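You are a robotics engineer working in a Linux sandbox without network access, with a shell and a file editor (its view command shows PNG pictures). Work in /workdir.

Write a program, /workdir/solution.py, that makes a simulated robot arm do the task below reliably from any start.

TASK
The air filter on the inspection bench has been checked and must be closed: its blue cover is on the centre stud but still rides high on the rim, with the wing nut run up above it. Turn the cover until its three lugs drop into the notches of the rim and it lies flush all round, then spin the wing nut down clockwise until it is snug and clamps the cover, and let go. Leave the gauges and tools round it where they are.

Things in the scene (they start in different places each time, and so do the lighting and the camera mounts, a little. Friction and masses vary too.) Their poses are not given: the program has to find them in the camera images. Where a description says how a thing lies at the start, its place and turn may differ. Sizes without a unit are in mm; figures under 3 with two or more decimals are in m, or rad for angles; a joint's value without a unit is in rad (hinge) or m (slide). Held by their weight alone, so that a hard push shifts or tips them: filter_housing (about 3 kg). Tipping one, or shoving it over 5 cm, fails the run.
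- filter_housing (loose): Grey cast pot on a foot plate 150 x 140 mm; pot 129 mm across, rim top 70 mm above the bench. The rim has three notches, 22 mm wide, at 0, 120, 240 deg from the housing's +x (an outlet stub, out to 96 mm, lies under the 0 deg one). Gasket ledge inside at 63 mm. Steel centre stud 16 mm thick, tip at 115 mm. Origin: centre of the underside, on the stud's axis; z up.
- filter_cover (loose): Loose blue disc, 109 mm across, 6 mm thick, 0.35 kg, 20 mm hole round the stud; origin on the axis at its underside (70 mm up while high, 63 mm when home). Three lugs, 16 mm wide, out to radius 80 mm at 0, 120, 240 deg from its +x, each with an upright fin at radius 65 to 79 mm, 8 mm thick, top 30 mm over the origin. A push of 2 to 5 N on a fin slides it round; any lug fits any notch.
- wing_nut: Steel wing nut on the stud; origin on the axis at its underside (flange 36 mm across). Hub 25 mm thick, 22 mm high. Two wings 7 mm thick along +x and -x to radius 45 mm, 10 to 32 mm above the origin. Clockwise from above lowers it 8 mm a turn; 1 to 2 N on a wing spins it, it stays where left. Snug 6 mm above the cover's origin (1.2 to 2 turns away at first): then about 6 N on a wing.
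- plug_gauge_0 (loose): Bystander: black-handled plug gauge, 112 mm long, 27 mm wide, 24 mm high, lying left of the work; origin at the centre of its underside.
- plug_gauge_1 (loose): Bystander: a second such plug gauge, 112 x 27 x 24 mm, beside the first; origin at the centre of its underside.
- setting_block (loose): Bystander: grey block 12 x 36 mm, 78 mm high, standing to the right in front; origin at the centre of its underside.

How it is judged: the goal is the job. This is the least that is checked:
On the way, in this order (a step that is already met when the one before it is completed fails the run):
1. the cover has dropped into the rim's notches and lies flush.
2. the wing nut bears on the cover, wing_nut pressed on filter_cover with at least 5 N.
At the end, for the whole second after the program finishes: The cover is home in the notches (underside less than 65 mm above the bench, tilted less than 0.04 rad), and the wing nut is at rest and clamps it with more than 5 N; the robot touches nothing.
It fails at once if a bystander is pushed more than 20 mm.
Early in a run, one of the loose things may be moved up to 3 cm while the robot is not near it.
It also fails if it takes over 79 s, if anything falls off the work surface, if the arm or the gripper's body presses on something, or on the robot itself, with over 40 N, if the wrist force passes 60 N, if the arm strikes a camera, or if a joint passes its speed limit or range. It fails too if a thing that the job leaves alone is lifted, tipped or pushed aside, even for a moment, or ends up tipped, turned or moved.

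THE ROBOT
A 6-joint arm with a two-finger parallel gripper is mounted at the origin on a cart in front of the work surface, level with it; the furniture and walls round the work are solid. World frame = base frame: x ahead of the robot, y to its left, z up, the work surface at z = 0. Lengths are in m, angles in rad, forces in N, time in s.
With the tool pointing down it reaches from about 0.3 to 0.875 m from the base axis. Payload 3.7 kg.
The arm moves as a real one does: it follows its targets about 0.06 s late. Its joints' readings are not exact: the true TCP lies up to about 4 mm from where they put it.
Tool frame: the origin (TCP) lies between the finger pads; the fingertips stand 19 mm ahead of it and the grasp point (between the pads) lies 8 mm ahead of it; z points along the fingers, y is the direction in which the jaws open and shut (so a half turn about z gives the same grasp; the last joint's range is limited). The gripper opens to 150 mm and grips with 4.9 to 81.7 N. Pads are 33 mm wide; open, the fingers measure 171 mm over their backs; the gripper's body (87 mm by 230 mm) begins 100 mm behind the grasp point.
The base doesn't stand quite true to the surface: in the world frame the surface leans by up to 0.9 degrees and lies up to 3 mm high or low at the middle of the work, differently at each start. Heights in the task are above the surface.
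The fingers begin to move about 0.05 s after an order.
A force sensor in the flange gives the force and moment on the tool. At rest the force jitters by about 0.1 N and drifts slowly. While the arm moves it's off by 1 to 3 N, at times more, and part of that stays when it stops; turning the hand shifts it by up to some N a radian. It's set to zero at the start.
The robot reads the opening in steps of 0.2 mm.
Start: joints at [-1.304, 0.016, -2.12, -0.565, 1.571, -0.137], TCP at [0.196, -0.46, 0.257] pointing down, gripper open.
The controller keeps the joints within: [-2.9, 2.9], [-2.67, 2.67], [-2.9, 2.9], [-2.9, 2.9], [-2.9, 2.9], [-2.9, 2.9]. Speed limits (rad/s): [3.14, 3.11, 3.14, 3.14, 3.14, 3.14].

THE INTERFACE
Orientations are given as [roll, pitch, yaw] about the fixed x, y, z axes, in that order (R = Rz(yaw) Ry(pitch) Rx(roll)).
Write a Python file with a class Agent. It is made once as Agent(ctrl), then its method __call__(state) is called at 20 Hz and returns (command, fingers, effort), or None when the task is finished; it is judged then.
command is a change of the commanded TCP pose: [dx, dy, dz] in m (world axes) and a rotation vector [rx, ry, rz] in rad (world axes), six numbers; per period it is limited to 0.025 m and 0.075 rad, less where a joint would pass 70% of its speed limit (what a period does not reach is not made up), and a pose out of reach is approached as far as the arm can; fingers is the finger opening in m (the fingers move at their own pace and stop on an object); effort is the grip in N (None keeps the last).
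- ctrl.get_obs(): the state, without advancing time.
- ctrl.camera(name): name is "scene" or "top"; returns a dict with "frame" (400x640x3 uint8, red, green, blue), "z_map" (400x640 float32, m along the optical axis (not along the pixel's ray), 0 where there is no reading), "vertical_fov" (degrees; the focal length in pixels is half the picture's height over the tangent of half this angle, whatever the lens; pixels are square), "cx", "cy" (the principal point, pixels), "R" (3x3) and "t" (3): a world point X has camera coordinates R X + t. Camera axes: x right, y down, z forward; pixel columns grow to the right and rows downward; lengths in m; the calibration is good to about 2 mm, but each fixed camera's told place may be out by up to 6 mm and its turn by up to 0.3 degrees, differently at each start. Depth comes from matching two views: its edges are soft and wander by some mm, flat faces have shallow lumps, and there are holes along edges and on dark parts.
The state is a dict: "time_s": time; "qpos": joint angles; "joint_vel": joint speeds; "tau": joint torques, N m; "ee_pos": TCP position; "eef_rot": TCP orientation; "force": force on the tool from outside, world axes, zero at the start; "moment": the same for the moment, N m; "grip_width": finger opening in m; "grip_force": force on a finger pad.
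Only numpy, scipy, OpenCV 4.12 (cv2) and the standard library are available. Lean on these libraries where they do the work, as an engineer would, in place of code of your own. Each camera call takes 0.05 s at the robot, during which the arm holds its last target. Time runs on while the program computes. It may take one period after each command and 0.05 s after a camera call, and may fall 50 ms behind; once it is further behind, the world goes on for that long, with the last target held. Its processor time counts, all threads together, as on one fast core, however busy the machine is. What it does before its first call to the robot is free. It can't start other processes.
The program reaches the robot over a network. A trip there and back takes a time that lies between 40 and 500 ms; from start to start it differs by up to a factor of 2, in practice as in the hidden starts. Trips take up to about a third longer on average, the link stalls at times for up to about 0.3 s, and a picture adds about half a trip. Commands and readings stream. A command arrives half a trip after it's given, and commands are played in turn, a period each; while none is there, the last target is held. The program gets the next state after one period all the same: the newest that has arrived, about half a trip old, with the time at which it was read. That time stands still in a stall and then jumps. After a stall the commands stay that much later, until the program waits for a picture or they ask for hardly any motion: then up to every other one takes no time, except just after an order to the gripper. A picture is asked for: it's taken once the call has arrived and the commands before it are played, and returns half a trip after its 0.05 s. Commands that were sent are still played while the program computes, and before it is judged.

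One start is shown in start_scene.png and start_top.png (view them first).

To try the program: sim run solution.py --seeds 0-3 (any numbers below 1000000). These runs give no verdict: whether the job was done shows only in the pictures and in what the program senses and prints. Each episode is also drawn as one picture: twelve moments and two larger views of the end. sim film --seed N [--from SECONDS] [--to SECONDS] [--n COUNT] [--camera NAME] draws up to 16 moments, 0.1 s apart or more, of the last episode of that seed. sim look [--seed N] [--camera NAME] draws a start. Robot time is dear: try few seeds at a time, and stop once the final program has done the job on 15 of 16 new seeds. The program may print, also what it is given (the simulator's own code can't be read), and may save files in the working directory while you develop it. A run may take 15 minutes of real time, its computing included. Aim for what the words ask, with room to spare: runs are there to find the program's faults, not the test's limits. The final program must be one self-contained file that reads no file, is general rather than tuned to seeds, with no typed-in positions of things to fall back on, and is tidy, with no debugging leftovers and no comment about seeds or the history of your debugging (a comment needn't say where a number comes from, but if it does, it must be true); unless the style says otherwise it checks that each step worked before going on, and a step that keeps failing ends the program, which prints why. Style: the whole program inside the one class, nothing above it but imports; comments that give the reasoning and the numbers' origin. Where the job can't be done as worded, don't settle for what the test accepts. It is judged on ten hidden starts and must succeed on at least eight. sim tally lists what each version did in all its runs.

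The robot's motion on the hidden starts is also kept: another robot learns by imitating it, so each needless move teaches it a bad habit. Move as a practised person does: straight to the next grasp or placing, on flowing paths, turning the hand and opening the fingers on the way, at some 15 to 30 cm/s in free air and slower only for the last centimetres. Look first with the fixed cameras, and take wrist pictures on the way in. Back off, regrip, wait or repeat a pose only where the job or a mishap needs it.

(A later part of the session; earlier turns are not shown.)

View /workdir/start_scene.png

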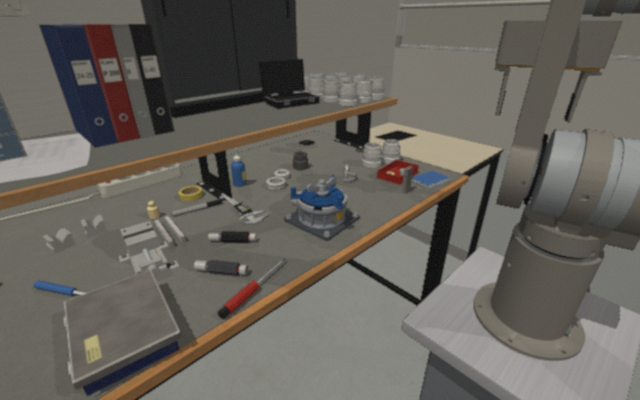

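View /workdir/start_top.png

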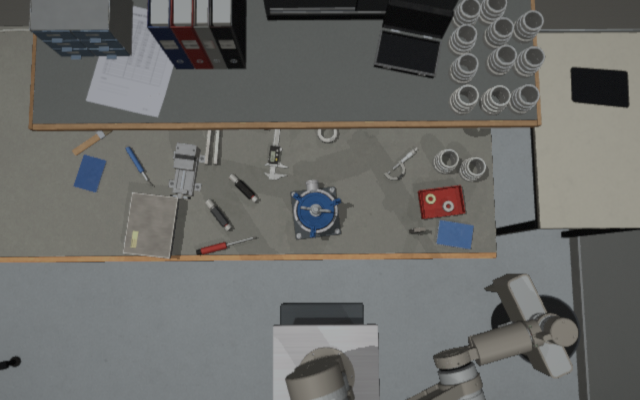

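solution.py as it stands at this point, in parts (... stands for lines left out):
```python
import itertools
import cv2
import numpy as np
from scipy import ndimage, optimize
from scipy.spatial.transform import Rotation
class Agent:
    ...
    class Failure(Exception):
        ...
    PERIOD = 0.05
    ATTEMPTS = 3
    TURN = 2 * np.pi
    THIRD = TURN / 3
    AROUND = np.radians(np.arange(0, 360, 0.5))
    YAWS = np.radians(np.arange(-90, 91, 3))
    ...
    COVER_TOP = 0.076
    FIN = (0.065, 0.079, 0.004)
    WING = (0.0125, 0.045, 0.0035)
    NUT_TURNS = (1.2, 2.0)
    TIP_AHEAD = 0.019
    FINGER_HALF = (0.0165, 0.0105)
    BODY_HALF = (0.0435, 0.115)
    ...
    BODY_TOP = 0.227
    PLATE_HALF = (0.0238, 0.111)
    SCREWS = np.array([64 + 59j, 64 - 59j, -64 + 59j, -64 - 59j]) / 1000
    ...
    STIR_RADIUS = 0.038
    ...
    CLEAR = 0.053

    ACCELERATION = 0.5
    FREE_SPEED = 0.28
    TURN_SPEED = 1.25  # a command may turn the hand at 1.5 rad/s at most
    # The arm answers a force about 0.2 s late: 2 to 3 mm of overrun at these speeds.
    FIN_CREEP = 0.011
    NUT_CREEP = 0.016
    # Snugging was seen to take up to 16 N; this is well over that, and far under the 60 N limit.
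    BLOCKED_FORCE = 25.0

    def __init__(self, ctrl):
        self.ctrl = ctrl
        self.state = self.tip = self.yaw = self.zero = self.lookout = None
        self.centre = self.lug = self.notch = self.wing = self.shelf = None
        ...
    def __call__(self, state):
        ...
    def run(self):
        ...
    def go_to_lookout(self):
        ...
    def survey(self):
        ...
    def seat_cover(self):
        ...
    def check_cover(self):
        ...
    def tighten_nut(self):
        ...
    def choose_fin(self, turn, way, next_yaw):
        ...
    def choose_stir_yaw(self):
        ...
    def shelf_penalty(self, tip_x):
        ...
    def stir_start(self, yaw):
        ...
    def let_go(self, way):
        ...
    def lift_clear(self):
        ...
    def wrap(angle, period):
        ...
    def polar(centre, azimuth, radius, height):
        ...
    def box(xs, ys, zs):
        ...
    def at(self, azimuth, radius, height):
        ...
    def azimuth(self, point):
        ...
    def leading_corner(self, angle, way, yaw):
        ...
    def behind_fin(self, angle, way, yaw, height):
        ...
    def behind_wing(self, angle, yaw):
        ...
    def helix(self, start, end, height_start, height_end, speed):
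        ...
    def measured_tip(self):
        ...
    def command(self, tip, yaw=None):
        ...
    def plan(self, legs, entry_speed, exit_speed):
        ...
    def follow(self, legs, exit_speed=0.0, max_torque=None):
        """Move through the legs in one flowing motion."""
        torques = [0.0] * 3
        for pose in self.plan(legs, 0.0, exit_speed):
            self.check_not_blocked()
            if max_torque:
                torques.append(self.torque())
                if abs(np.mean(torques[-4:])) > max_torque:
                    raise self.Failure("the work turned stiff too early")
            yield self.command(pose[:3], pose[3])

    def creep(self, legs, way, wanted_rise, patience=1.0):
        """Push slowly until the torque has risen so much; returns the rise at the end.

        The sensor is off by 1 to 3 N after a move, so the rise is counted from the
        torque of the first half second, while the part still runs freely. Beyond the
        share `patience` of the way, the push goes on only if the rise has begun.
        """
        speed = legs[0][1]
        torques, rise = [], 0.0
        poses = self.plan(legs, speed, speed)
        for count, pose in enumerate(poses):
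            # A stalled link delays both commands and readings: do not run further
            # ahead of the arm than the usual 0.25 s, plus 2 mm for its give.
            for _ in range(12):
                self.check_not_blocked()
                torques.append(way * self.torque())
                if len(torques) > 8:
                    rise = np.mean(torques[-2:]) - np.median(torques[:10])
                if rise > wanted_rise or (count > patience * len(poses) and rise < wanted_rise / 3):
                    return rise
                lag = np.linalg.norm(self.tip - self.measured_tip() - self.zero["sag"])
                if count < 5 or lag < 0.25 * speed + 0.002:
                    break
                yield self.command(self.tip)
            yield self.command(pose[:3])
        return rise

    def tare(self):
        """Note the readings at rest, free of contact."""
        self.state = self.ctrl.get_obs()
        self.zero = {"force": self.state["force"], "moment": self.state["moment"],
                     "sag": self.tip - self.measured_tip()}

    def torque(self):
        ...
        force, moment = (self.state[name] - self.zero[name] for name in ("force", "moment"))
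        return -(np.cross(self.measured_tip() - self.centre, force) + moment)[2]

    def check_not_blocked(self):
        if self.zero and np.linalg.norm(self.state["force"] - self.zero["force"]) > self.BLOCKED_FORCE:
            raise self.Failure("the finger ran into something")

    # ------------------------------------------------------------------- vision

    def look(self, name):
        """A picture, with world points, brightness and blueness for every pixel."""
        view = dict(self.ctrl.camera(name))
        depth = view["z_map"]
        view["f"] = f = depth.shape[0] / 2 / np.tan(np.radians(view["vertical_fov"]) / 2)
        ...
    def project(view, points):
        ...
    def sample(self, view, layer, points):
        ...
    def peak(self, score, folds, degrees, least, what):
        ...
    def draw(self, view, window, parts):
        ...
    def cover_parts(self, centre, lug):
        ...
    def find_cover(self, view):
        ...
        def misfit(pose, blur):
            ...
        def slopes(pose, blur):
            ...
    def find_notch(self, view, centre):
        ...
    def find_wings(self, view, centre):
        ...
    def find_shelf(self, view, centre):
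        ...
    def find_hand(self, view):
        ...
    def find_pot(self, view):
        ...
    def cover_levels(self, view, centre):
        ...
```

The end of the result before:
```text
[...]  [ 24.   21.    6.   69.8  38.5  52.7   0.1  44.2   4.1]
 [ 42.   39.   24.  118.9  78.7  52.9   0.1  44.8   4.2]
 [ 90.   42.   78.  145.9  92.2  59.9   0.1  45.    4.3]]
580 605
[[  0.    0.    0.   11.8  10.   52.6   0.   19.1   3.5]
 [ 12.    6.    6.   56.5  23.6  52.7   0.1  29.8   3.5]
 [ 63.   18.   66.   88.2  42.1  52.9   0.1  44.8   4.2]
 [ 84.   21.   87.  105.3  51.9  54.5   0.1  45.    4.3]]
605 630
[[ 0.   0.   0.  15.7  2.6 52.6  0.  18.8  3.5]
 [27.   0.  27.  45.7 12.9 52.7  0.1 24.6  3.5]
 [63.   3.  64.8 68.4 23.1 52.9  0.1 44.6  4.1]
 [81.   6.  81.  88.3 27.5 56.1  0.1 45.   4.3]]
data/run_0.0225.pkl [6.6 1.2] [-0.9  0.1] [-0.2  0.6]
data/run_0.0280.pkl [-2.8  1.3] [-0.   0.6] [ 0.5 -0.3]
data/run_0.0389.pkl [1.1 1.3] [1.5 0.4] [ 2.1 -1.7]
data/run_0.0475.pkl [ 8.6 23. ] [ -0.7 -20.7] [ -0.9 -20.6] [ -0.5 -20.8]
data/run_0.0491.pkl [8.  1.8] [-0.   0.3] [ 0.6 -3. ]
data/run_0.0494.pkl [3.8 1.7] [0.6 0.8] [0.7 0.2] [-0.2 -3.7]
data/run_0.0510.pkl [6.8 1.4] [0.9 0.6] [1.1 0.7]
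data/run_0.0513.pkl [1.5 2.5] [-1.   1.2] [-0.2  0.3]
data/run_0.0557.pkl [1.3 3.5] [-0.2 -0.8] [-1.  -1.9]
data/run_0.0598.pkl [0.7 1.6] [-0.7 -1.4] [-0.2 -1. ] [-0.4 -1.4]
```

```bash
cd /workdir; cat solution.py wrap.txt > dev.py && (sim run dev.py --seeds 0; sim run dev.py --seeds 7-8;  sim run dev.py --seeds 10-12) | tee out.txt | grep -v drawn; python pl.py $(grep key out.txt | awk '{print $2}')
```

View /workdir/o.png

```text
seed 0: ran (15.98 s)
  peaks (forces smoothed over 0.04 s; joint_speed as a share of its limit): {'wrist_N': 9.48, 'joint_speed': 0.48}
  printed:
    cover [592.8 -10.8  72.9] 51.6
    cover [592.9 -10.8  72.8] 51.7
    centre [589.  -12.3  78.2] turn,notch,wing [ 41. 332.   6.]
    fin az,yaw,stiryaw [172. -60.  18.] shelf 0.715
    fin rise 0.20 left 9.9 mm
    drops [5.6 7.1 6.2] shift [0.4 0.6 0. ]
    stir rise 0.19 left 12.7 mm
    Done: the cover is home and the wing nut is snug.
    total shift [ 0.  -1.8]
    key 0.0557
1 run
seed 7: ran (15.47 s)
  peaks (forces smoothed over 0.04 s; joint_speed as a share of its limit): {'wrist_N': 8.87, 'joint_speed': 0.25}
  printed:
    cover [543.4 -64.6  85.3] 43.4
    cover [543.7 -64.8  84. ] 43.7
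    centre [541.8 -66.2  78.9] turn,notch,wing [-50. 353.  90.]
    fin az,yaw,stiryaw [284. -24. -27.] shelf 0.711
    fin rise 0.18 left 9.8 mm
    drops [nan 6.9 7.4] shift [-0.7  0.8  0. ]
    stir rise 0.21 left 11.3 mm
    Done: the cover is home and the wing nut is snug.
    total shift [-0.4  0.1]
    key 0.0280
seed 8: ran (18.67 s)
  peaks (forces smoothed over 0.04 s; joint_speed as a share of its limit): {'wrist_N': 7.56, 'joint_speed': 0.26}
  printed:
    cover [496.5  70.   76.3] 65.6
    cover [496.5  70.1  78.3] 65.5
    centre [496.4  71.1  76.4] turn,notch,wing [-49.  16. 168.]
    fin az,yaw,stiryaw [306.  -3.  -6.] shelf 0.713
    fin rise 0.17 left 11.3 mm
    drops [6.3 6.8 8.4] shift [-0.6 -0.   0. ]
    stir rise -0.01 left 8.3 mm
    stir rise 0.19 left 9.9 mm
    Done: the cover is home and the wing nut is snug.
    total shift [0.1 0.2]
    key 0.0475
2 run
seed 10: ran (17.78 s, 0.07 s of it while the program computed)
  peaks (forces smoothed over 0.04 s; joint_speed as a share of its limit): {'wrist_N': 6.38, 'joint_speed': 0.48}
  printed:
    cover [ 524.6 -107.6   73.4] 68.8
    cover [ 524.6 -107.6   73.9] 68.8
    centre [ 523.6 -110.9   76.2] turn,notch,wing [ 31. 340.  46.]
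    fin az,yaw,stiryaw [189. -42. -42.] shelf 0.715
    fin rise 0.17 left 7.5 mm
    drops [9.  7.5 6.2] shift [ 0.6 -0.5  0. ]
    stir rise -0.02 left 8.3 mm
    stir rise 0.18 left 10.5 mm
    Done: the cover is home and the wing nut is snug.
    total shift [ 0.7 -1. ]
    key 0.0389
seed 11: ran (14.81 s)
  peaks (forces smoothed over 0.04 s; joint_speed as a share of its limit): {'wrist_N': 8.56, 'joint_speed': 0.27}
  printed:
    cover [489.5  45.1  75.7] 1.4
    cover [489.6  45.1  75.9] 1.5
    centre [496.7  44.6  74.3] turn,notch,wing [-28. 333.  78.]
    fin az,yaw,stiryaw [121.  36.  39.] shelf 0.712
    fin rise 0.22 left 3.7 mm
    drops [nan 6.7 7.2] shift [-0.5 -0.9  0. ]
    stir rise 0.20 left 14.3 mm
    Done: the cover is home and the wing nut is snug.
    total shift [-0.2 -0.4]
    key 0.0414
seed 12: ran (15.18 s)
  peaks (forces smoothed over 0.04 s; joint_speed as a share of its limit): {'wrist_N': 6.91, 'joint_speed': 0.29}
  printed:
    cover [489.5  42.3  73.1] 95.0
    cover [489.5  42.1  72.3] 95.0
    centre [489.   36.6  76.7] turn,notch,wing [ 46.  21. 172.]
    fin az,yaw,stiryaw [215. -15.   0.] shelf 0.713
    fin rise 0.23 left 9.8 mm
    drops [7.1 7.8 6.6] shift [-0.2 -0.9  0. ]
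    stir rise 0.18 left 12.0 mm
    Done: the cover is home and the wing nut is snug.
    total shift [ 0.6 -0.8]
    key 0.0272
3 run
0.0557 final rel -15 tq 0.235 F [-0.9  9.2  3.8] az 355
0.0280 final rel -13 tq 0.258 F [ 1.9 -8.1  5.4] az 185
0.0475 final rel -16 tq 0.260 F [ 2.5 -7.   4.3] az 204
0.0389 final rel -15 tq 0.256 F [-0.1  7.2  1.9] az 350
0.0414 final rel -12 tq 0.254 F [-1.4  7.6  2.7] az 356
0.0272 final rel -14 tq 0.296 F [-4.   4.4  3. ] az 32
```

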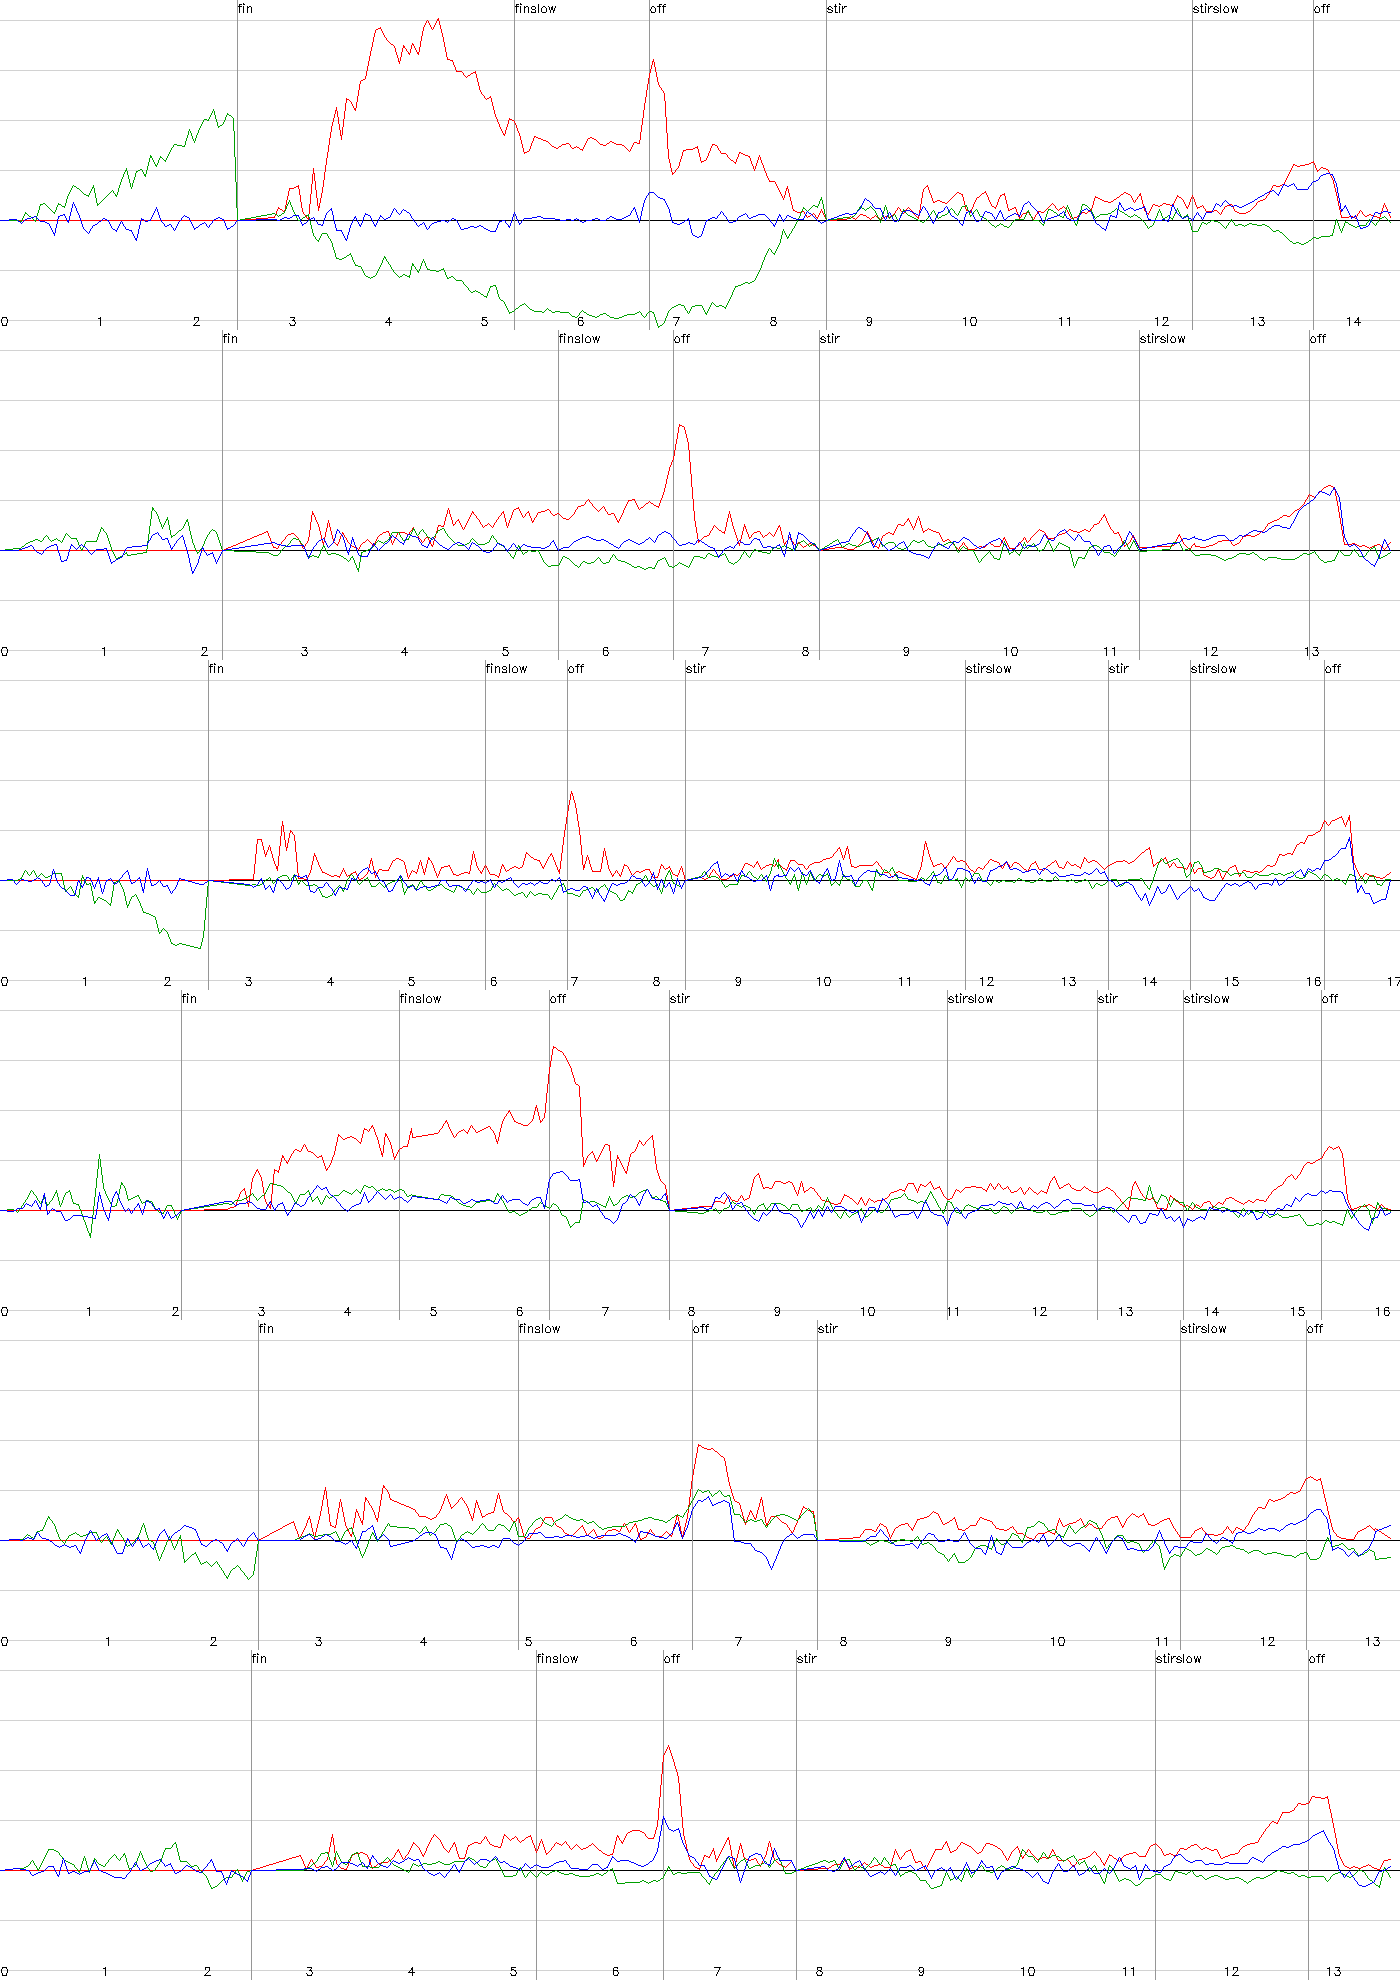

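```bash
cd /workdir; python - <<'E'
s=open('solution.py').read()
def rep(a,b):
    global s
    assert s.count(a)==1,a
    s=s.replace(a,b)
def between(a,b,new):
    global s
    i=s.index(a); j=s.index(b,i); s=s[:i]+new+s[j:]
rep('torques.append(self.torque())','torques.append(self.torque(self.wrench() - self.zero["wrench"]))')
rep("the rise is counted from the\n        torque of the first","the rise is counted from the\n        readings of the first")
rep("        torques, rise = [], 0.0\n","        readings, rise = [], 0.0\n")
between("                torques.append(way * self.torque())","                if rise > wanted_rise",'''                readings.append(self.wrench())
                if len(readings) > 8:
                    rise = way * self.torque(np.mean(readings[-2:], 0) - np.median(readings[:10], 0))
''')
between('        self.zero = {"force"',"    # ------------------------------------------------------------------- vision",'''        self.zero = {"wrench": self.wrench(), "yaw": self.yaw, "sag": self.tip - self.measured_tip()}

    def wrench(self):
        return np.r_[self.state["force"], self.state["moment"]]

    def torque(self, wrench):
        """Anticlockwise torque on the work about the stud, given the wrench on the tool."""
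        return -(np.cross(self.measured_tip() - self.centre, wrench[:3]) + wrench[3:])[2]

    def check_not_blocked(self):
        if self.zero:
            # Turning the hand was seen to shift the reading by up to about 11 N a radian.
            allowed = self.BLOCKED_FORCE + 11 * abs(self.yaw - self.zero["yaw"])
            if np.linalg.norm((self.wrench() - self.zero["wrench"])[:3]) > allowed:
                raise self.Failure("the finger ran into something")

''')
rep("# Snugging was seen to take up to 16 N; this is well over that, and far under the 60 N limit.","# Snugging on the shortest lever was seen to take 20 N; this is still far under the 60 N limit.")
open('solution.py','w').write(s)
w=open('wrap.txt').read().replace("s.torque() if","s.torque(s.wrench()-s.zero['wrench']) if")
open('wrap.txt','w').write(w)
E
cat > fault.txt <<'E'
_B=Agent
class Agent(_B):
    n=0
    def find_cover(s,v):
        c,l=super().find_cover(v)
        if s.lookout is None: c=c+[.04,0,0]
        return c,l
    def survey(s):
        super().survey(); s.n+=1
        if s.n==1: s.notch-=np.sign(s.wrap(s.notch-s.lug,s.THIRD))*.3
    def extra(s):
        if s.n==2: raise s.Failure('injected')
        yield from ()
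E
cat solution.py wrap.txt fault.txt > dev.py && sim run dev.py --seeds 12-13 | tee out.txt | grep -v drawn; python pl.py $(grep key out.txt | awk '{print $2}')
```

View /workdir/o.png

```bash
cd /workdir; sed -n 1,375p solution.py
```

```text
seed 12: ran (25.68 s, 0.05 s of it while the program computed)
  peaks (forces smoothed over 0.04 s; joint_speed as a share of its limit): {'wrist_N': 8.54, 'joint_speed': 0.37}
  printed:
    cover [489.5  42.3  73.1] 95.0
    cover [489.4  42.2  73. ] 95.0
    centre [490.6  36.8  77.2] turn,notch,wing [ 29.   4. 172.]
    fin az,yaw,stiryaw [215. -18. -18.] shelf 0.714
    fin rise 0.01 left 0.0 mm
    drops [ 0.8 -0.8 -0.6] shift [0.  0.3 0. ]
    Attempt 1 of 3 failed: the cover is not flush (drops of [ 0.8 -0.8 -0.6] mm).
    cover [490.9  41.4  73.2] 13.3
    centre [492.4  36.2  77.2] turn,notch,wing [  8.  22. 172.]
    fin az,yaw,stiryaw [253.   0.   0.] shelf 0.714
    fin rise 0.23 left 16.1 mm
    drops [8.3 5.4 5.5] shift [-0.4  0.4  0. ]
    stir rise 0.20 left 12.0 mm
    Attempt 2 of 3 failed: injected.
    cover [490.4  41.1  66.8] 21.9
    stir rise 0.19 left 14.6 mm
    Done: the cover is home and the wing nut is snug.
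    total shift [ 0.2 -0.2]
    key 0.0272
seed 13: ran (27.53 s)
  peaks (forces smoothed over 0.04 s; joint_speed as a share of its limit): {'wrist_N': 11.56, 'joint_speed': 0.29}
  printed:
    cover [577.5 -35.   72.9] 3.6
    cover [577.5 -35.   73.3] 3.6
    centre [573.4 -38.3  75.1] turn,notch,wing [  0. 364. 101.]
    fin az,yaw,stiryaw [244. -18. -18.] shelf 0.716
    fin rise 0.12 left 0.0 mm
    drops [nan 1.  1.7] shift [0.  0.1 0. ]
    Attempt 1 of 3 failed: the cover is not flush (drops of [1.  1.7] mm).
    cover [578.7 -36.5  74. ] 12.5
    centre [574.8 -39.4  75.1] turn,notch,wing [-25. 348. 101.]
    fin az,yaw,stiryaw [133.  24.  27.] shelf 0.716
    fin rise 0.20 left 9.2 mm
    drops [nan 7.2 7.8] shift [ 0.1 -0.4  0. ]
    stir rise 0.18 left 11.1 mm
    Attempt 2 of 3 failed: injected.
    cover [578.3 -33.8  66.3] 105.8
    stir rise 0.19 left 27.1 mm
    Done: the cover is home and the wing nut is snug.
    total shift [0.  0.7]
    key 0.0619
2 run
0.0272 final rel -19 tq 0.256 F [ 0.8 -6.9  6.8] az 210
0.0619 final rel -13 tq 0.228 F [ 3.2 -8.  -0.2] az 191
```

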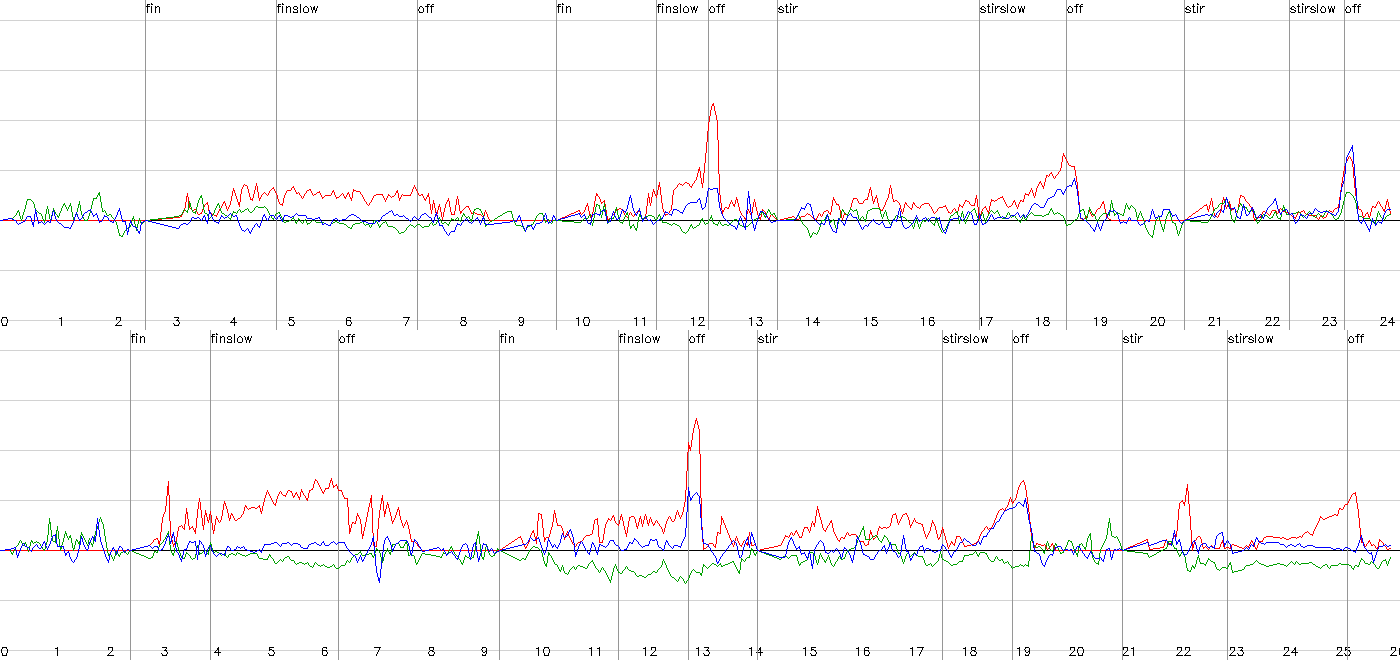

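```text
import itertools

import cv2
import numpy as np
from scipy import ndimage, optimize
from scipy.spatial.transform import Rotation


class Agent:
    """Closes the air filter, using the shut fingers as one pushing finger.

    The finger pushes a fin round until the lugs drop, hops over to a wing and
    stirs the nut down, which needs no regrip. The hand turns only in free air:
    turning it shifts the force reading by some N a radian.

    Places on the filter are polar (azimuth, radius, height) about `centre`, the
    point of the stud's axis level with the top of the cover while it rides high.
    `tip` and `yaw` are the commanded place of the fingertips and turn of the hand.
    A `way` is +1 for anticlockwise and -1 for clockwise. A path is a list of legs
    (end point, speed) or (end point, speed, yaw at the end). Units: m, rad, s, N.
    """

    class Failure(Exception):
        """A step did not work; the text says why."""

    PERIOD = 0.05
    ATTEMPTS = 3
    TURN = 2 * np.pi
    THIRD = TURN / 3
    AROUND = np.radians(np.arange(0, 360, 0.5))
    YAWS = np.radians(np.arange(-90, 91, 3))

    # Sizes from the task. A blade is (inner radius, outer radius, half thickness).
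    COVER_TOP = 0.076
    FIN = (0.065, 0.079, 0.004)
    WING = (0.0125, 0.045, 0.0035)
    NUT_TURNS = (1.2, 2.0)
    TIP_AHEAD = 0.019
    FINGER_HALF = (0.0165, 0.0105)
    BODY_HALF = (0.0435, 0.115)

    # Measured in top pictures: the bluish plate on top of the gripper's body (height
    # over the fingertips, half sizes) and the foot plate's screws (x + iy on the housing).
    BODY_TOP = 0.227
    PLATE_HALF = (0.0238, 0.111)
    SCREWS = np.array([64 + 59j, 64 - 59j, -64 + 59j, -64 - 59j]) / 1000

    # The finger's half diagonal is 20 mm: at this radius it clears hub and fins by 6 mm.
    STIR_RADIUS = 0.038
    # The wings reach at most 41 mm above `centre`; this height clears them by 12 mm.
    CLEAR = 0.053

    ACCELERATION = 0.5
    FREE_SPEED = 0.28
    TURN_SPEED = 1.25  # a command may turn the hand at 1.5 rad/s at most
    # The arm answers a force about 0.2 s late: 2 to 3 mm of overrun at these speeds.
    FIN_CREEP = 0.011
    NUT_CREEP = 0.016
    # Snugging on the shortest lever was seen to take 20 N; this is still far under the 60 N limit.
    BLOCKED_FORCE = 25.0

    def __init__(self, ctrl):
        self.ctrl = ctrl
        self.state = self.tip = self.yaw = self.zero = self.lookout = None
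        self.centre = self.lug = self.notch = self.wing = self.shelf = None
        self.pot = self.high_levels = None
        self.cover_home = False
        self.least_turns = self.NUT_TURNS[0]
        self.steps = self.run()

    def __call__(self, state):
        self.state = state
        return next(self.steps, None)

    # ------------------------------------------------------------------ the job

    def run(self):
        self.tip, self.yaw = self.measured_tip(), self.state["eef_rot"][2]
        for attempt in range(1, self.ATTEMPTS + 1):
            try:
                yield from self.go_to_lookout()
                self.survey()
                if not self.cover_home:
                    yield from self.seat_cover()
                yield from self.tighten_nut()
                print("Done: the cover is home and the wing nut is snug.")
                return
            except self.Failure as why:
                print(f"Attempt {attempt} of {self.ATTEMPTS} failed: {why}.")
                yield from self.lift_clear()
        print("Giving up: the filter is not closed.")

    def go_to_lookout(self):
        """Stop on the way in, where the top camera sees the hand beside the filter."""
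        if self.lookout is None:
            view = self.look("top")
            centre, _ = self.find_cover(view)
            # Seen from the camera the body lies 145 mm short of the axis, which leaves
            # the lugs in sight even if the filter is meanwhile moved 3 cm this way.
            sight = centre + [-0.145, -0.07, 0] - view["eye"]
            height = self.COVER_TOP + self.CLEAR + 0.015
            body = view["eye"] + sight * (height + self.BODY_TOP - view["eye"][2]) / sight[2]
            # Stay outside the arm's inner reach limit of about 0.3 m.
            self.lookout = np.r_[body[:2] * max(1, 0.315 / np.hypot(*body[:2])), height]
        yield from self.follow([(self.lookout, self.FREE_SPEED, 0.0)])
        yield self.command(self.tip)  # one period for the arm to catch up before the picture

    def survey(self):
        """Place the filter relative to the hand, so camera and joint errors cancel."""
        top, scene = self.look("top"), self.look("scene")
        centre, self.lug = self.find_cover(top)
        self.notch = self.find_notch(top, centre)
        self.wing = self.find_wings(top, centre)
        error = self.find_hand(top) - self.tip
        self.shelf = self.find_shelf(top, centre) - error[0]
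        centre -= error
        if self.centre is None:
            self.centre = centre
            self.high_levels = self.cover_levels(scene, centre)
        else:
            # The cover may have dropped since, so the first height stays the reference.
            self.centre[:2] = centre[:2]
        self.pot = self.find_pot(scene)
        self.tare()

    def seat_cover(self):
        """Push a fin the short way round to a notch, then hop over to a wing."""
        turn = self.wrap(self.notch - self.lug, self.THIRD)
        way = 1 if turn > 0 else -1
        stir_yaw = self.choose_stir_yaw()
        fin, yaw = self.choose_fin(turn, way, stir_yaw)
        # Start 11 mm (0.15 rad) short of the fin and creep from 8 mm short of the notch.
        # Its far wall is due 3 mm past the middle, plus the cover's 2 mm of play.
        start, slow, end = fin - way * 0.15, fin + turn - way * 0.11, fin + turn + way * 0.18
        # The tip runs just above the lug. It sinks while it creeps, so that its
        # friction helps the fin down into the notch rather than holding it up.
        legs = [(self.behind_fin(start, way, yaw, self.CLEAR), self.FREE_SPEED, yaw),
                (self.behind_fin(start, way, yaw, 0.012), 0.1)]
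        legs += [(self.behind_fin(angle, way, yaw, 0.012), 0.06) for angle in np.linspace(start, slow, 30)[1:]]
        yield from self.follow(legs, exit_speed=self.FIN_CREEP)
        legs = [(self.behind_fin(angle, way, yaw, height), self.FIN_CREEP)
                for angle, height in np.linspace((slow, 0.012), (end, 0.006), 10)[1:]]
        # 0.15 N m is 2 N on the fin; the housing was seen to start turning at 0.4 N m.
        yield from self.creep(legs, way, 0.15)
        above_wing = self.at(self.stir_start(stir_yaw)[1], self.STIR_RADIUS, self.CLEAR)
        yield from self.follow(self.let_go(way) + [(above_wing, 0.2, stir_yaw)])
        self.check_cover()

    def check_cover(self):
        """Make sure that the cover lies flush and the housing is still where it was."""
        scene = self.look("scene")
        shift = np.r_[self.find_pot(scene) - self.pot, 0]
        # The cover drops 7 mm all round; depth shows each third to about 1 mm. With one
        # lug still up, that third would drop 2.2 mm and the mean 4.7 mm.
        drops = self.high_levels - self.cover_levels(scene, self.centre + shift)
        drops = drops[np.isfinite(drops)]
        if len(drops) < 2 or drops.min() < 0.003 or drops.mean() < 0.005:
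            raise self.Failure(f"the cover is not flush (drops of {np.round(drops * 1000, 1)} mm)")
        self.cover_home = True
        if np.linalg.norm(shift) > 0.006:  # the finger's clearance while it stirs
            raise self.Failure("the housing has shifted")

    def tighten_nut(self):
        """Stir the nut down, and feel for the clamp wherever it can begin.

        The thread fixes the nut's angle when it lands on the seated cover: in trials
        that was within 10 degrees past the wings lining up with the outlet stub. So
        the finger creeps only at those line-ups, and spins briskly in between.
        """
        r = self.STIR_RADIUS
        yaw = self.choose_stir_yaw()
        wing, azimuth = self.stir_start(yaw)
        yield from self.follow([(self.at(azimuth, r, self.CLEAR), self.FREE_SPEED, yaw)])
        self.tare()
        # Line-ups come every half turn; 0.05 turn of slack covers the error in the angles.
        # A wing just past one may be clamping already, so that one counts as no turn away.
        angles = np.maximum(self.wrap(wing - self.notch - np.pi / 4, np.pi) + np.pi / 4 + np.pi * np.arange(6), 0)
        angles = angles[(angles > self.TURN * (self.least_turns - 0.05))
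                        & (angles < self.TURN * (self.NUT_TURNS[1] + 0.05))]
        # The tip goes level with the wings and over the flange, and follows the nut down.
        height = 0.015 + 0.005 * self.least_turns
        legs = [(self.at(azimuth, r, height), 0.1)]
        self.least_turns = 0.0  # a later attempt cannot know how far the nut has come
        for angle in angles:
            slow, end = (self.behind_wing(wing - angle + np.radians(d), yaw) for d in (10, -37))
            legs += self.helix(azimuth, slow, height, 0.015, 0.125)
            yield from self.follow(legs, exit_speed=self.NUT_CREEP, max_torque=0.25)
            # Free spinning takes about 0.06 N m. Stopping 0.18 above that ends, with the
            # overrun, near the snug 0.27 N m (6 N at the wing's end). The tip sinks
            # meanwhile, so its friction holds the housing down rather than dragging it.
            rise = yield from self.creep(self.helix(slow, end, 0.015, 0.005, self.NUT_CREEP), -1, 0.18, patience=0.75)
            # A lesser rise that lasts to the end of the arc is the housing giving way.
            if rise > 0.09:
                yield from self.follow(self.let_go(-1))
                return
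            azimuth = end + self.wrap(self.azimuth(self.tip) - end, self.TURN)
            legs, height = [], self.tip[2] - self.centre[2]
        raise self.Failure("the wing nut did not come snug")

    def choose_fin(self, turn, way, next_yaw):
        """The fin to push and the hand's yaw for it, for the least time in transit.

        The finger's narrow side must lead, to within 40 degrees all along the arc: with
        a corner of the broad side on the fin, the other corner would foul the wings.
        """
        best = (np.inf, None, None)
        for fin in self.lug + self.THIRD * np.arange(3):
            # The finger starts at most 0.5 rad behind the fin and ends short of it.
            path = self.at(np.linspace(fin - way * 0.5, fin + turn, 8), self.FIN[1], self.CLEAR)
            slant = abs(self.wrap(fin + turn / 2 - self.YAWS - np.pi / 2, np.pi)) + abs(turn) / 2
            transit = np.maximum(np.linalg.norm(path[0] - self.tip) / self.FREE_SPEED,
                                 abs(self.YAWS - self.yaw) / self.TURN_SPEED)
            cost = transit + abs(self.YAWS - next_yaw) / self.TURN_SPEED
            cost += 100 * np.maximum(slant - np.radians(40), 0) + self.shelf_penalty(path[:, 0].max())
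            if cost.min() < best[0]:
                best = (cost.min(), fin, self.YAWS[cost.argmin()])
        return best[1:]

    def choose_stir_yaw(self):
        """The least yaw at which the finger bears far out on the wing as the nut clamps.

        The lever varies from 20 to 45 mm with the yaw. Below about 36 mm, the push for
        the snug torque comes near the 8 N at which the housing was seen to slide.
        """
        # The clamp is highest when the wing is 8 to 20 degrees past the stub.
        ahead, outward = self.leading_corner(self.notch - np.radians([[8], [20]]), -1, self.YAWS)
        lever = np.sqrt(self.STIR_RADIUS ** 2 - (ahead + self.WING[2]) ** 2) + outward
        cost = abs(self.YAWS) + 100 * np.maximum(0.036 - lever.min(0), 0)
        return self.YAWS[np.argmin(cost + self.shelf_penalty(self.centre[0] + self.STIR_RADIUS))]

    def shelf_penalty(self, tip_x):
        """For each of YAWS, a prohibitive cost if the body comes within 10 mm of the shelf."""
        reach = abs(np.c_[np.cos(self.YAWS), np.sin(self.YAWS)]) @ self.BODY_HALF
        return 1e4 * np.maximum(tip_x + reach + 0.010 - self.shelf, 0)

    def stir_start(self, yaw):
        """The wing that is the shorter hop away, and the finger's azimuth 10 mm behind it."""
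        ahead = self.azimuth(self.tip) - np.pi / 4
        wing = ahead + self.wrap(self.wing - ahead, np.pi)
        return wing, self.behind_wing(wing, yaw) + 0.010 / self.STIR_RADIUS

    def let_go(self, way):
        """Legs that ease 9 mm off the blade before rising, so friction does not lift it."""
        radius = np.linalg.norm((self.tip - self.centre)[:2])
        back = self.azimuth(self.tip) - way * 0.009 / radius
        return [(self.at(back, radius, self.tip[2] - self.centre[2]), 0.05),
                (self.at(back, radius, self.CLEAR + 0.005), 0.18)]

    def lift_clear(self):
        """After a mishap, take the load off the finger and rise straight out of the work."""
        self.zero = None
        if self.centre is not None and self.tip[2] < self.centre[2] + self.CLEAR - 0.001:
            for _ in range(5):
                yield self.command(self.tip)
            here = self.measured_tip()
            above = np.r_[here[:2], self.centre[2] + self.CLEAR + 0.01]
            yield from self.follow([(here, 0.05), (above, 0.1)])

    # ----------------------------------------------------------------- geometry

    @staticmethod
    def wrap(angle, period):
        return (angle + period / 2) % period - period / 2

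    @staticmethod
    def polar(centre, azimuth, radius, height):
        a, r, h = np.broadcast_arrays(azimuth, radius, height)
        return centre + np.stack([r * np.cos(a), r * np.sin(a), h], -1)

    @staticmethod
    def box(xs, ys, zs):
        return np.array(list(itertools.product(xs, ys, zs)))

    def at(self, azimuth, radius, height):
        return self.polar(self.centre, azimuth, radius, height)

    def azimuth(self, point):
        return np.arctan2(point[1] - self.centre[1], point[0] - self.centre[0])

    def leading_corner(self, angle, way, yaw):
        """How far ahead of the finger's middle, and outward, its corner meets a blade."""
        cos, sin = np.cos(angle - yaw), np.sin(angle - yaw)
        half_x, half_y = self.FINGER_HALF
        outward = -way * np.sign(sin * cos) * (half_x * abs(cos) - half_y * abs(sin))
        return half_x * abs(sin) + half_y * abs(cos), outward

    def behind_fin(self, angle, way, yaw, height):
        """Where the tip is when it bears on the middle of a fin that stands at this angle.

        A corner that strayed off the 14 mm face would hook the fin and drag the housing.
        Within 15 degrees of flush the contact passes gradually to the other corner.
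        """
        ahead, outward = self.leading_corner(angle, way, yaw)
        outward *= min(1, abs(self.wrap(angle - yaw, np.pi / 2)) / np.radians(15))
        place = np.mean(self.FIN[:2]) - outward - 1j * way * (ahead + self.FIN[2])
        return self.at(angle + np.angle(place), abs(place), height)

    def behind_wing(self, angle, yaw):
        """The stirring finger's azimuth when it bears on a wing that stands at this angle."""
        ahead, _ = self.leading_corner(angle, -1, yaw)
        return angle + np.arcsin((ahead + self.WING[2]) / self.STIR_RADIUS)

    def helix(self, start, end, height_start, height_end, speed):
        """Legs round the stud at the stirring radius."""
        count = int(abs(end - start) / 0.05) + 2
        azimuths, heights = np.linspace((start, height_start), (end, height_end), count)[1:].T
        return [(point, speed) for point in self.at(azimuths, self.STIR_RADIUS, heights)]

    # --------------------------------------------------------- motion and force

    def measured_tip(self):
        return self.state["ee_pos"] - [0, 0, self.TIP_AHEAD]

    def command(self, tip, yaw=None):
        """The step to a new commanded pose, with the fingers shut."""
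        yaw = self.yaw if yaw is None else yaw
        step = np.r_[tip - self.tip, 0, 0, yaw - self.yaw]
        self.tip, self.yaw = tip, yaw
        return step, 0.0, 30.0

    def plan(self, legs, entry_speed, exit_speed):
        """One pose (x, y, z, yaw) per period along the legs."""
        poses = [np.r_[self.tip, self.yaw]]
        for point, _, *yaw in legs:
            poses.append(np.r_[point, yaw or poses[-1][3]])
        # A radian of turn counts as 5 mm of way, so that a turn on the spot has a length too.
        reach = np.r_[0, np.cumsum(np.linalg.norm(np.diff(poses, axis=0) * [1, 1, 1, 0.005], axis=1))]
        if reach[-1] < 0.001:
            return np.empty((0, 4))
        s, ds = np.linspace(0, reach[-1], int(reach[-1] / 0.0005) + 2, retstep=True)
        path = np.stack([np.interp(s, reach, x) for x in np.transpose(poses)], 1)
        # Round the corners over 4 mm; odd padding keeps both ends in place.
        pad = min(32, len(s) - 1)
        path = np.pad(path, ((pad, pad), (0, 0)), "reflect", reflect_type="odd")
        path = ndimage.gaussian_filter1d(path, pad / 4, axis=0)[pad:-pad]
        # Squared speed: the leg's own limit, less in turns and bends, ramped both ways.
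        limit = np.array([leg[1] for leg in legs])[np.clip(np.searchsorted(reach, s) - 1, 0, len(legs) - 1)]
        slope = np.gradient(path, ds, axis=0)
        limit = np.minimum(limit, self.TURN_SPEED / (abs(slope[:, 3]) + 1e-6))
        bend = np.linalg.norm(np.gradient(slope[:, :3], ds, axis=0), axis=1)
        square = np.minimum(limit ** 2, self.ACCELERATION / (bend + 1e-6))
        square[0], square[-1] = entry_speed ** 2, exit_speed ** 2
        gain = 2 * self.ACCELERATION * s
        square = np.minimum.accumulate(square - gain) + gain
        square = np.minimum.accumulate((square + gain)[::-1])[::-1] - gain
        speed = np.sqrt(np.maximum(square, 0))
        clock = np.r_[0, np.cumsum(2 * ds / (speed[1:] + speed[:-1]))]
        times = np.linspace(0, clock[-1], int(clock[-1] / self.PERIOD) + 2)[1:]
        return np.stack([np.interp(times, clock, x) for x in path.T], 1)

    def follow(self, legs, exit_speed=0.0, max_torque=None):
        """Move through the legs in one flowing motion."""
        torques = [0.0] * 3
        for pose in self.plan(legs, 0.0, exit_speed):
            self.check_not_blocked()
            if max_torque:
                torques.append(self.torque(self.wrench() - self.zero["wrench"]))
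                if abs(np.mean(torques[-4:])) > max_torque:
                    raise self.Failure("the work turned stiff too early")
            yield self.command(pose[:3], pose[3])

    def creep(self, legs, way, wanted_rise, patience=1.0):
        """Push slowly until the torque has risen so much; returns the rise at the end.

        The sensor is off by 1 to 3 N after a move, so the rise is counted from the
        readings of the first half second, while the part still runs freely. Beyond the
        share `patience` of the way, the push goes on only if the rise has begun.
        """
        speed = legs[0][1]
        readings, rise = [], 0.0
        poses = self.plan(legs, speed, speed)
        for count, pose in enumerate(poses):
            # A stalled link delays both commands and readings: do not run further
            # ahead of the arm than the usual 0.25 s, plus 2 mm for its give.
            for _ in range(12):
```

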